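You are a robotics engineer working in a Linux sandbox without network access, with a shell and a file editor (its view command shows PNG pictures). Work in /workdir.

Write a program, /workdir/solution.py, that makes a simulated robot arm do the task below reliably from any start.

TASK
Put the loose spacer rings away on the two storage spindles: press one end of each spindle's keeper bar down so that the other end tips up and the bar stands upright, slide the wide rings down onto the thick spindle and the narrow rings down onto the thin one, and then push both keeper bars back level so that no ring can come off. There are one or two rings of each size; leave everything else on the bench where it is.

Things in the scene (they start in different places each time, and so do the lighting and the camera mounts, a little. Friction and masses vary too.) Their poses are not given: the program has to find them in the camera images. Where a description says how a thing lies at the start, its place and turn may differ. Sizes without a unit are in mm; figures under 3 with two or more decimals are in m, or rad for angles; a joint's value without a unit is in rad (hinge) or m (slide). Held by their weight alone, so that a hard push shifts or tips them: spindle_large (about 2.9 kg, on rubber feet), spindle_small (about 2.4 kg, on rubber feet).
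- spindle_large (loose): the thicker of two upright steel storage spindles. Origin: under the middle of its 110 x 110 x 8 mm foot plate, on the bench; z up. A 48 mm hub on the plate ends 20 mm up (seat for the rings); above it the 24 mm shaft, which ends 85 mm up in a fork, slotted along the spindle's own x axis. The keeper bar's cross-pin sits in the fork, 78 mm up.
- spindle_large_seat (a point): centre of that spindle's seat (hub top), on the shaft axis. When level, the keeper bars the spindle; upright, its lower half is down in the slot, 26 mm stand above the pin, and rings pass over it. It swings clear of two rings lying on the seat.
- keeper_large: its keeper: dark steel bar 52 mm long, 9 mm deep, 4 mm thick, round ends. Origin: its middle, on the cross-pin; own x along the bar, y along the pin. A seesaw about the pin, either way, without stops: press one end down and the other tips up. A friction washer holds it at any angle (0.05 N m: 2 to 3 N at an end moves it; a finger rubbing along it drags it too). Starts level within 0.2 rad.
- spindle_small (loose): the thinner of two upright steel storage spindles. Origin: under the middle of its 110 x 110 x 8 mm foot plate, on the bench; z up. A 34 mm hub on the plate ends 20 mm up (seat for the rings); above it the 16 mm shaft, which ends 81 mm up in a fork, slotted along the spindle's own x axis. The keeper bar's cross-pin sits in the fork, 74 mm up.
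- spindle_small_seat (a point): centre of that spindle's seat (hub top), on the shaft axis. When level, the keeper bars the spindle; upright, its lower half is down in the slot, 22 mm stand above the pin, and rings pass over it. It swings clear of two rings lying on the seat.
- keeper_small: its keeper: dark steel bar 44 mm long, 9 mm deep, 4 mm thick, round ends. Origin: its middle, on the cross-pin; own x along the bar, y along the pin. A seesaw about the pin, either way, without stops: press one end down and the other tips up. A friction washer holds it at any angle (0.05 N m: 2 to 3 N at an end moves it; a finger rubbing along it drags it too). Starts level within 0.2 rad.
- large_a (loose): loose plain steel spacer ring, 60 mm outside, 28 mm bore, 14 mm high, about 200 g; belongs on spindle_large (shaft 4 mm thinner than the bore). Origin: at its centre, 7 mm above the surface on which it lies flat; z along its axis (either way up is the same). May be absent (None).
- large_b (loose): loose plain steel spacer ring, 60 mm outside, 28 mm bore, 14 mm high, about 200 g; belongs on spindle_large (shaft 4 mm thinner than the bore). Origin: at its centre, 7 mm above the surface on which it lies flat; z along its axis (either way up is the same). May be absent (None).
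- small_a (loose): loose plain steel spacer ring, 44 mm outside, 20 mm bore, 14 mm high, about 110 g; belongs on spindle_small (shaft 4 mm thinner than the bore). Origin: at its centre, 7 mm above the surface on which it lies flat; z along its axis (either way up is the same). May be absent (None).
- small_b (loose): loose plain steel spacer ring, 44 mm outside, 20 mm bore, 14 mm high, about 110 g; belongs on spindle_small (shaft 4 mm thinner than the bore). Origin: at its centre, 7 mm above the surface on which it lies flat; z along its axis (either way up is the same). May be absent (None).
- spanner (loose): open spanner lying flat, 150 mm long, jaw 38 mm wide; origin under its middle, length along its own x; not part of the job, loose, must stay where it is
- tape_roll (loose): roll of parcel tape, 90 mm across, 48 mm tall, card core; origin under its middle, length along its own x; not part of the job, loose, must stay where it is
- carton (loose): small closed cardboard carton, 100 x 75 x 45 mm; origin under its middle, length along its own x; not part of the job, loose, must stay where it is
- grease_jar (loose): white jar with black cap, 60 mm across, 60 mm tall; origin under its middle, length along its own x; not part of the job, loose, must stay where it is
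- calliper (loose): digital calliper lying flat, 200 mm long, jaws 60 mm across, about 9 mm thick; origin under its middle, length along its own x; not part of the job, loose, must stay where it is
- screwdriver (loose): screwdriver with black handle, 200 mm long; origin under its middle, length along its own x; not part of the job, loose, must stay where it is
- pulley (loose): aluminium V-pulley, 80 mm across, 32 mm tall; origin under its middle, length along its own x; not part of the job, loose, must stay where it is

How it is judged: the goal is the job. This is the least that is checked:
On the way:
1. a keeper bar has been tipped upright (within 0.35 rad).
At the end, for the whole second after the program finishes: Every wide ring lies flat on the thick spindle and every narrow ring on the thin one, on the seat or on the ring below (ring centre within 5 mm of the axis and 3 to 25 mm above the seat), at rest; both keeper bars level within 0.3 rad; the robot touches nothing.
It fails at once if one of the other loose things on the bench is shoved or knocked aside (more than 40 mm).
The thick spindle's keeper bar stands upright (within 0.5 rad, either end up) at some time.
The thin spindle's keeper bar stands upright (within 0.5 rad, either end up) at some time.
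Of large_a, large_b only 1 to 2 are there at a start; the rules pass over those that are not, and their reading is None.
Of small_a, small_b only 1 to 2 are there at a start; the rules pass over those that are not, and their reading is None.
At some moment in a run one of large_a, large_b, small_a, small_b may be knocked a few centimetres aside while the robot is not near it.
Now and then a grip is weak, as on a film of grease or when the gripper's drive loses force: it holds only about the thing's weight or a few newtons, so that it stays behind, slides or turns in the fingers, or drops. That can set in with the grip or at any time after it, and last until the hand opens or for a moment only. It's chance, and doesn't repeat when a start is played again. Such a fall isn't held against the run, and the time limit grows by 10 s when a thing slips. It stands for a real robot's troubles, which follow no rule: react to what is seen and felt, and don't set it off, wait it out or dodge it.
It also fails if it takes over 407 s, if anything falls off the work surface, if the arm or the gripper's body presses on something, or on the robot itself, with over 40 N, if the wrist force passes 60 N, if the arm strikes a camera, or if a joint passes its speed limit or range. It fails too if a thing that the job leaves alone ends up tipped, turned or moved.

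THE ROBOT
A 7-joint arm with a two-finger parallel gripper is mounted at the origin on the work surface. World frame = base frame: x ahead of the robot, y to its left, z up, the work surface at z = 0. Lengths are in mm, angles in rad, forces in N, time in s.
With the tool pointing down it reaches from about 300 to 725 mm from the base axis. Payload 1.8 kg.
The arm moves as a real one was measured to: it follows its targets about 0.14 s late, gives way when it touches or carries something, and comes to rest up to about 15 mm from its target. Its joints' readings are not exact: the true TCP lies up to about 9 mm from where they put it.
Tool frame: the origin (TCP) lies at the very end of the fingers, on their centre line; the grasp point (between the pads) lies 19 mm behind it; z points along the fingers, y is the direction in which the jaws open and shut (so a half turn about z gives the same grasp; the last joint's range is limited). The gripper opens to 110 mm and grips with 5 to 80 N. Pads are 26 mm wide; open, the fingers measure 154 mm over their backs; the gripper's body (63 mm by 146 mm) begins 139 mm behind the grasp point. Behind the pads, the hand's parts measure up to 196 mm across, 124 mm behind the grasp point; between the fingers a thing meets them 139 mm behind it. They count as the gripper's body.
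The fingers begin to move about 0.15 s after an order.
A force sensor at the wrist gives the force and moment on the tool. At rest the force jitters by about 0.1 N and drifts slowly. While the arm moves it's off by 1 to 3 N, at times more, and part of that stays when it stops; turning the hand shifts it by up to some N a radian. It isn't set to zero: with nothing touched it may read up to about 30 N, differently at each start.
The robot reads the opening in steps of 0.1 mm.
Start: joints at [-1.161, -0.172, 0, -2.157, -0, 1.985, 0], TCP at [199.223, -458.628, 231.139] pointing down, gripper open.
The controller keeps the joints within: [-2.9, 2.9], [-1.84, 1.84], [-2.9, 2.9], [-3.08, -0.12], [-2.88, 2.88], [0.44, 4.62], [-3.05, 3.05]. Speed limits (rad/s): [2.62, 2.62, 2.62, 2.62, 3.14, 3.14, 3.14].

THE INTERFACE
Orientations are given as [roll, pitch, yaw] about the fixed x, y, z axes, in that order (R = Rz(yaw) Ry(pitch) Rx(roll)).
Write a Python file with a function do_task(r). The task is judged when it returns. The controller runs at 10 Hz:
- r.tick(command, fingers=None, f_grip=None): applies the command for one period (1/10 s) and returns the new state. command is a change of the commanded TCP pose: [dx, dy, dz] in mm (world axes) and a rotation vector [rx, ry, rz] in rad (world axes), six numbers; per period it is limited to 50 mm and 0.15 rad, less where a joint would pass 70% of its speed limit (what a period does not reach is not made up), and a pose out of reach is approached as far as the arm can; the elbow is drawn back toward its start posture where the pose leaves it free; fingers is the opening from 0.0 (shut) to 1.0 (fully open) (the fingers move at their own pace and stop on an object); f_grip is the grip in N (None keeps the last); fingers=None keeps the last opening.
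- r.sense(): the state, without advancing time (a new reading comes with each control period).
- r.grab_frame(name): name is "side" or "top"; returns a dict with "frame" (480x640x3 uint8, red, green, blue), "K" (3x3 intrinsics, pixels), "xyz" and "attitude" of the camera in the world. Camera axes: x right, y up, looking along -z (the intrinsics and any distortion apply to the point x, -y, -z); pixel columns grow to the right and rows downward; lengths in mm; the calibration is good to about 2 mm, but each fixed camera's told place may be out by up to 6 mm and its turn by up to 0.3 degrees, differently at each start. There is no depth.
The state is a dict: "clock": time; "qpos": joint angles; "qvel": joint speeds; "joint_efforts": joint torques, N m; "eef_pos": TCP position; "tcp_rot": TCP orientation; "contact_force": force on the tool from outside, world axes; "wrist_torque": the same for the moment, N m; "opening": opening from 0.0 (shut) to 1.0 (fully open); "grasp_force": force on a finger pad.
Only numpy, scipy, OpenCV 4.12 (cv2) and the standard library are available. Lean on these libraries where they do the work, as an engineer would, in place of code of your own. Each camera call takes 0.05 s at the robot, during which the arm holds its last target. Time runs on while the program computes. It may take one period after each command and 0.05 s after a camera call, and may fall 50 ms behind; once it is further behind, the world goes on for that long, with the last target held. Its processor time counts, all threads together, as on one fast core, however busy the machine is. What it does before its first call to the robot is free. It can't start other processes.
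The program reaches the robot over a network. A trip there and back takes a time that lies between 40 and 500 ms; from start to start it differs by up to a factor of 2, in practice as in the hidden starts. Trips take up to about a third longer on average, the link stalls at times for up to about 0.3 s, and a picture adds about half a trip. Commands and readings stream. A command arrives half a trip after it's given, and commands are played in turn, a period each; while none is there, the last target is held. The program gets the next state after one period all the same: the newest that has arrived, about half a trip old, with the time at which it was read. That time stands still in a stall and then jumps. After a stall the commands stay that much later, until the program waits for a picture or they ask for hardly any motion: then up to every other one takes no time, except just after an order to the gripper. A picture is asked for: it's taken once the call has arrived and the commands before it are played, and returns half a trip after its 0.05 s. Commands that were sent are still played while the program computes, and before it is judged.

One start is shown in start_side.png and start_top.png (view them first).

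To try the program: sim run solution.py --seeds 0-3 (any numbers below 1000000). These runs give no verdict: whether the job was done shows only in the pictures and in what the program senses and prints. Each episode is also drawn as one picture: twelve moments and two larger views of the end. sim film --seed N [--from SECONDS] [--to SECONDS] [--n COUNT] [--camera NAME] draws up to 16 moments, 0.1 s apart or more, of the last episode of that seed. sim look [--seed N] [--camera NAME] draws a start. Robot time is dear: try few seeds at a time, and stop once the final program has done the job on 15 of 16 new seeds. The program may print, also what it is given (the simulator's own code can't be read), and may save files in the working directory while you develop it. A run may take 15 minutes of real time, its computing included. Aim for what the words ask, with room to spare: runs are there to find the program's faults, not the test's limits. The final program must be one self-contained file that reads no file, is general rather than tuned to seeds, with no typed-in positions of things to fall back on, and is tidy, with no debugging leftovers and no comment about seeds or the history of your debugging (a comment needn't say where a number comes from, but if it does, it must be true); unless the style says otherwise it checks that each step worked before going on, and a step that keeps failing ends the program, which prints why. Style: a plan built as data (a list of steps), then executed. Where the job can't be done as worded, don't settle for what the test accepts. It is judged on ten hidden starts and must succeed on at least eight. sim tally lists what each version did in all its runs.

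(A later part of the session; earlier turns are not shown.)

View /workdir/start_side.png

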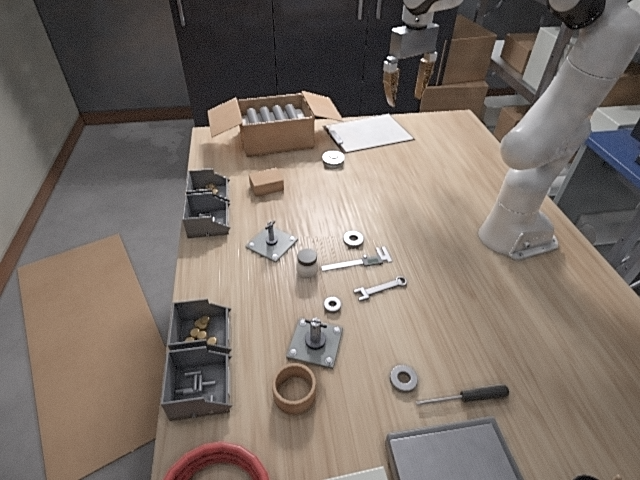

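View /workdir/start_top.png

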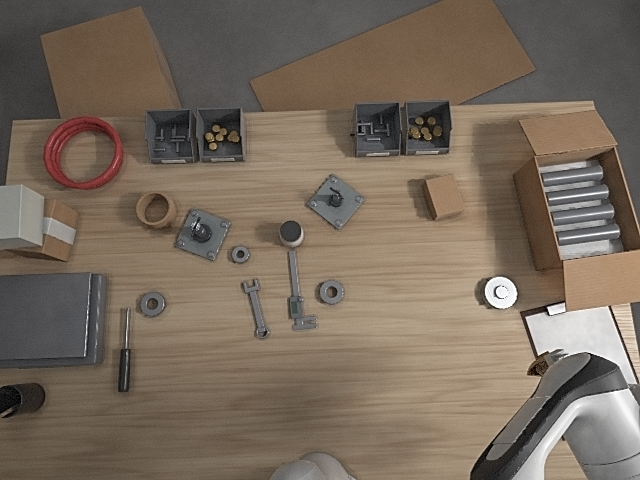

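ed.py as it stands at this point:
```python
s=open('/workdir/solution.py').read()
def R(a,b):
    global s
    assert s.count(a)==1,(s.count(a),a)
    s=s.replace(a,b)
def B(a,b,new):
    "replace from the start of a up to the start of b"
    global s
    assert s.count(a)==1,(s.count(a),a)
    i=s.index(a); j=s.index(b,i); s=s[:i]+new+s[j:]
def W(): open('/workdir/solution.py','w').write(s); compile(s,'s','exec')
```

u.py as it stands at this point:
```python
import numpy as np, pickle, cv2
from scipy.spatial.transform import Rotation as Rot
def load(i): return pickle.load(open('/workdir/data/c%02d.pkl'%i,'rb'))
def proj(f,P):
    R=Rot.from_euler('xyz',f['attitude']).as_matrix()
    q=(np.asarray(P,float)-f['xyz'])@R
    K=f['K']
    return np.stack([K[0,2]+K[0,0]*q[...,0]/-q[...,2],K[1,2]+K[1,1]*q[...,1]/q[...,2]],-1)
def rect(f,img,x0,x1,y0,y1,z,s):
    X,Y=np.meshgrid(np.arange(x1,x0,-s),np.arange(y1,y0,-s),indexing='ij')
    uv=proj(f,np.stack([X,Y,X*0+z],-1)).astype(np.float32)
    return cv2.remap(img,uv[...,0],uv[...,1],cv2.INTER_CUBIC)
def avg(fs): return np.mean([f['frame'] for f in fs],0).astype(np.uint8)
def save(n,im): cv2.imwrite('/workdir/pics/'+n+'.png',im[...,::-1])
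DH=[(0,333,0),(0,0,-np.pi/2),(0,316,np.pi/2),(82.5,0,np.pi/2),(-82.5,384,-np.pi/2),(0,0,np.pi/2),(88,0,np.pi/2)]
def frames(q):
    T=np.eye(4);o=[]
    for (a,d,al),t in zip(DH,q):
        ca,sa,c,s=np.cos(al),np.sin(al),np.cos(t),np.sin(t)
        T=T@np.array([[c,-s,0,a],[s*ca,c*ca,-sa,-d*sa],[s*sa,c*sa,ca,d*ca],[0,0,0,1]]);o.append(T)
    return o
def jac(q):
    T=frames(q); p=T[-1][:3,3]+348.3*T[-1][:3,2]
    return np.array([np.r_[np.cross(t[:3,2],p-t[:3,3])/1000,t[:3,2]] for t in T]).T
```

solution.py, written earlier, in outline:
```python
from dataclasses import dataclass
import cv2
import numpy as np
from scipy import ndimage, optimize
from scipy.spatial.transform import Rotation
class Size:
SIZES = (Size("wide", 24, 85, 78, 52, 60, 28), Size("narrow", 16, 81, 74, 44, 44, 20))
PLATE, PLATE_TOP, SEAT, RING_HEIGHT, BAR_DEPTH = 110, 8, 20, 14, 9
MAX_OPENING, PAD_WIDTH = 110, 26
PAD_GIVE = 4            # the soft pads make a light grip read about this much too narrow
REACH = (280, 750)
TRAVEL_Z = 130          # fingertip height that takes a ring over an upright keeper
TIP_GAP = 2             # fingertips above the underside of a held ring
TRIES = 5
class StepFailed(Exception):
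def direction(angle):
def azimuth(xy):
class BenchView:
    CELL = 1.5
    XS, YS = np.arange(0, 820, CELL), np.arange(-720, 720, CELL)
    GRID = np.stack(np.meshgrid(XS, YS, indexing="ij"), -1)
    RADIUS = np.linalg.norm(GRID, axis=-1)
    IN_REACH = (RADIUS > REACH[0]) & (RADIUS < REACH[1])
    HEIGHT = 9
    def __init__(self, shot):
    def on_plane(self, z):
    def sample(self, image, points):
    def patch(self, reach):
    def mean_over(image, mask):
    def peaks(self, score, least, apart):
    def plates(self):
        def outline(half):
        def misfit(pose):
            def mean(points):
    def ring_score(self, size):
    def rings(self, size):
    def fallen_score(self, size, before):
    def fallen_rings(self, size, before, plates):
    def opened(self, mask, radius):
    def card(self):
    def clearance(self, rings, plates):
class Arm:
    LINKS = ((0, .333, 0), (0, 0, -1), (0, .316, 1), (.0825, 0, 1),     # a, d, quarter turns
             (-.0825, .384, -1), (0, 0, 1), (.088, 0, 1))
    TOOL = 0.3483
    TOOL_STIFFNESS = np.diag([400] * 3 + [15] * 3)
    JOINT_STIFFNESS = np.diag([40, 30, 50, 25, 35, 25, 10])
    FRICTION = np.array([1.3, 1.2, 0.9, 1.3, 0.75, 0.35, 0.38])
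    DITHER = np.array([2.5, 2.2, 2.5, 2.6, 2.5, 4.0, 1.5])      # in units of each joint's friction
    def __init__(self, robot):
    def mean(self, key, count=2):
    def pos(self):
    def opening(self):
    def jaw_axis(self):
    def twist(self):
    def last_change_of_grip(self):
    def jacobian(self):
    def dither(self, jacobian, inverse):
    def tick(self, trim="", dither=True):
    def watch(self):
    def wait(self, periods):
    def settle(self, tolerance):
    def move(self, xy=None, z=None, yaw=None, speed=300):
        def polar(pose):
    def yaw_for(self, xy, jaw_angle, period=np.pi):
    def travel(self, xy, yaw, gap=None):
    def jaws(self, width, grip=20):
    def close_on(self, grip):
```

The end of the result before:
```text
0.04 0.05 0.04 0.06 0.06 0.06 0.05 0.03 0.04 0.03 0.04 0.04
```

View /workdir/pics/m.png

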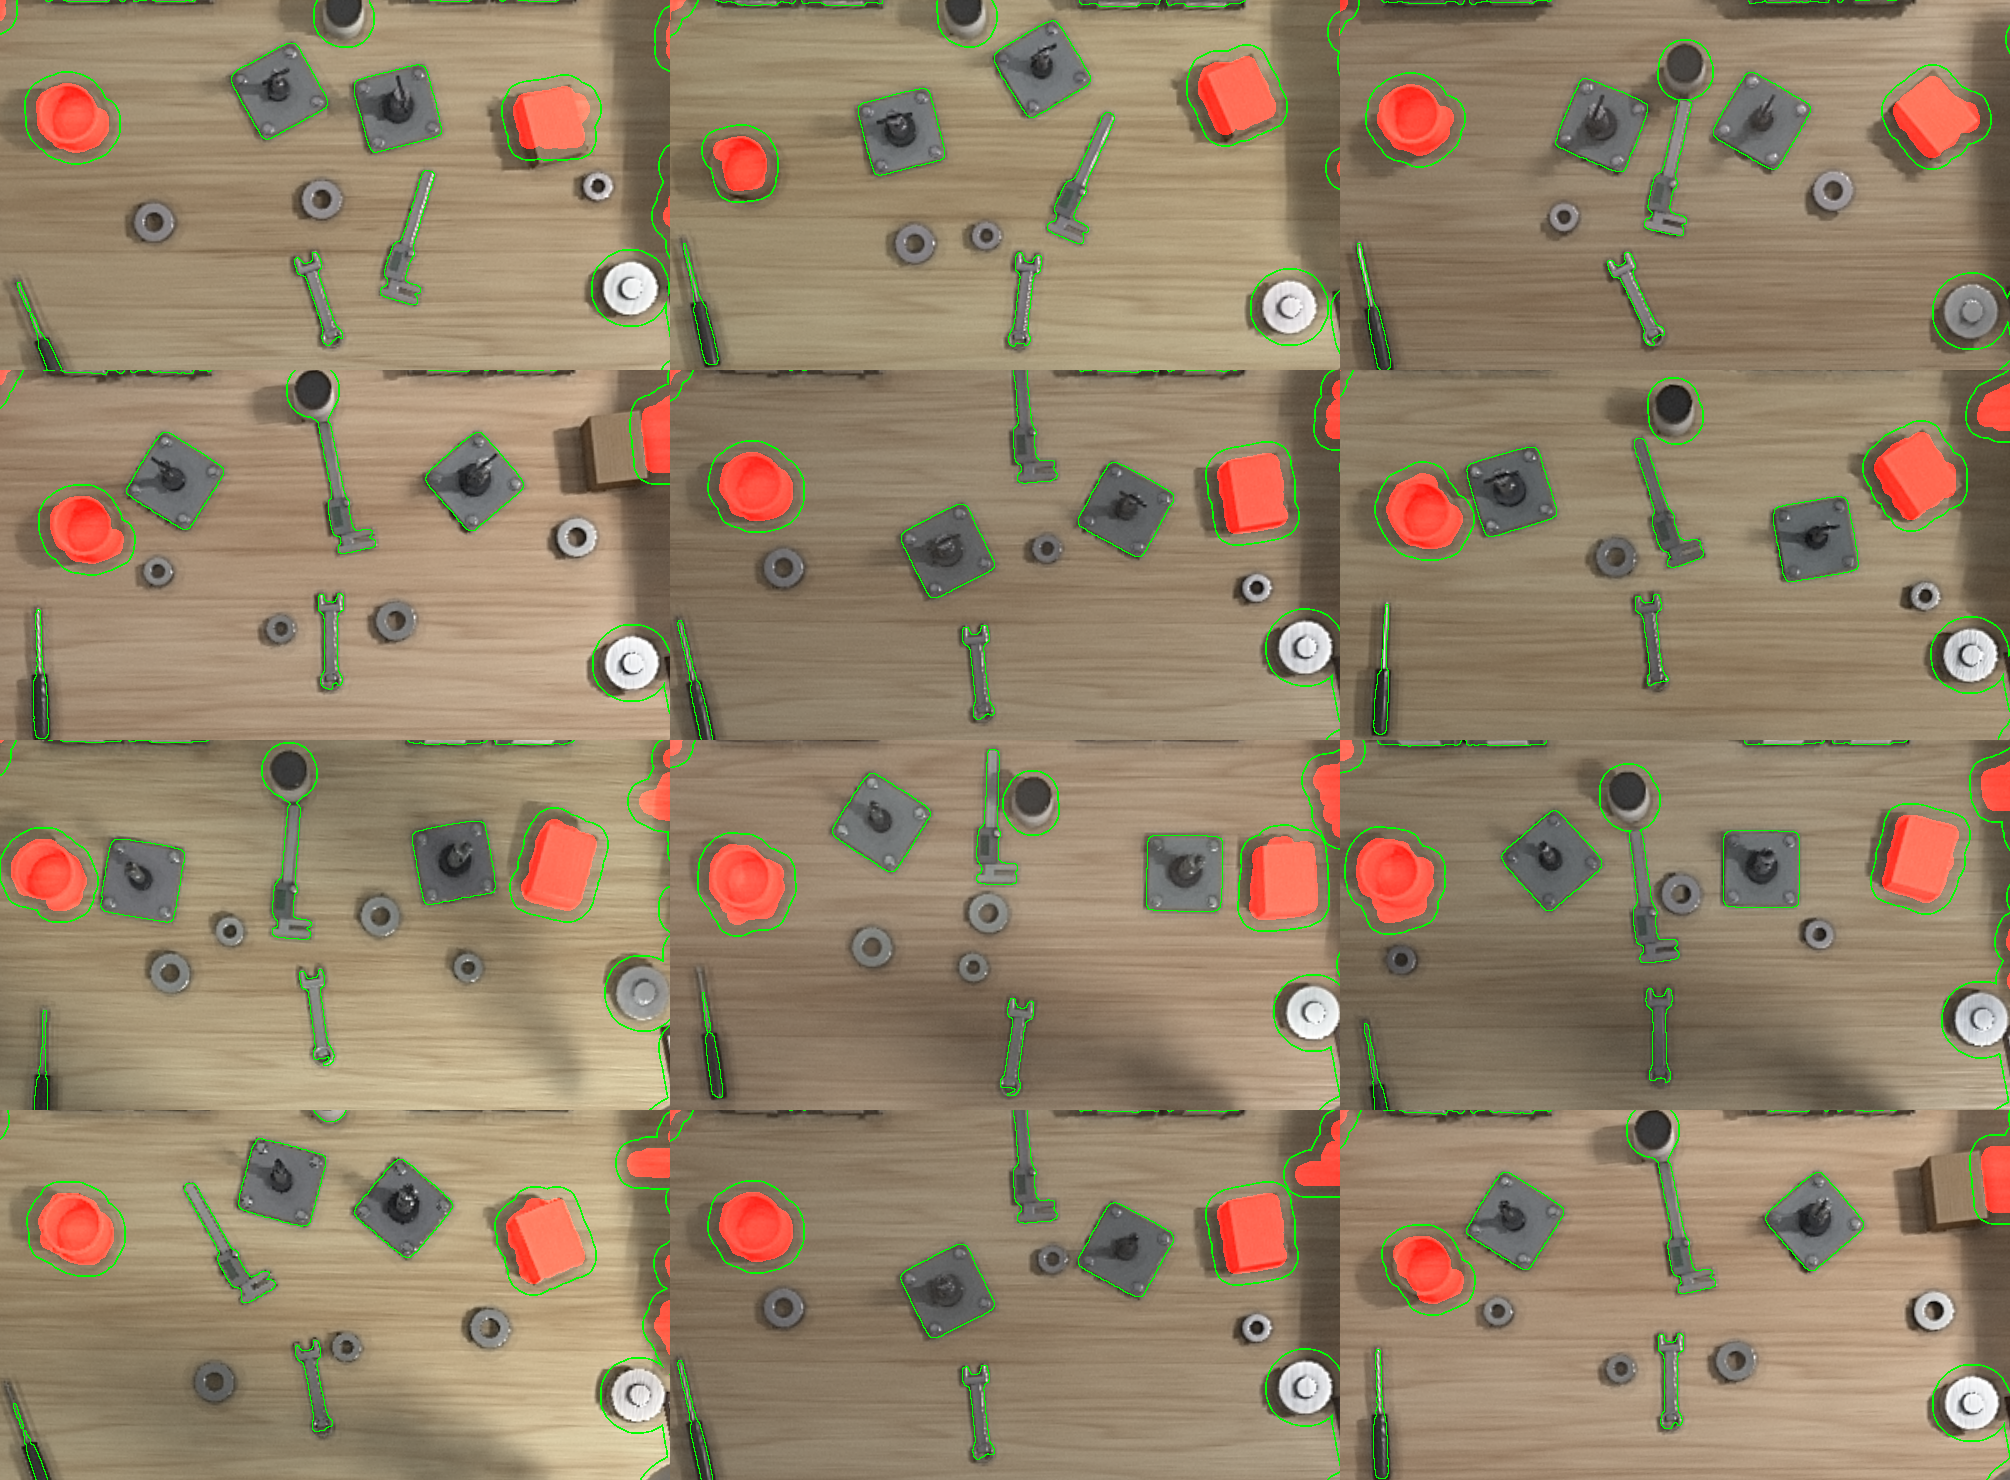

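```bash
cd /workdir; python3 - <<'E'
from ed import *
B("        filled = np.where","    def clearance(",'''        grain = np.clip(cv2.morphologyEx(warm, cv2.MORPH_OPEN, along_grain), 0, 0.07)
        blobs = self.opened(ndimage.binary_fill_holes(warm - grain > 0.11), 16)
        return ndimage.binary_dilation(blobs & (warm > 0.3), iterations=int(100 / self.CELL), mask=blobs)

''')
W()
E
cat > cardv.py <<'E'
from u import *
import solution as S,time,glob
ims=[]
fr=[load(i)['top'][0] for i in range(12)]+[pickle.load(open('logs/%s.pkl'%n,'rb'))[1][1][2] for n in ('310472','325171','322039','287680')]
for f in fr:
    v=S.BenchView(f); room=v.clearance([(p,z) for z in S.SIZES for p in v.rings(z)],[p for p,a in v.plates()]); t=time.time(); c=v.card(); print(round(time.time()-t,2),end=' ')
    im=v.on_plane(9).clip(0,255).astype(np.uint8)
    im[c,0]=255; im[(room>0)&(room<2.5)]=(0,255,0)
    ims.append(cv2.resize(im[170:540,130:800][::-1,::-1],None,fx=.74,fy=.74,interpolation=cv2.INTER_AREA))
save('m',np.vstack([np.hstack(ims[i:i+4]) for i in range(0,16,4)]))
E
python3 cardv.py
```

View /workdir/pics/m.png

```text
0.04 0.03 0.04 0.04 0.04 0.04 0.04 0.06 0.06 0.06 0.03 0.04 0.04 0.04 0.03 0.04
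```

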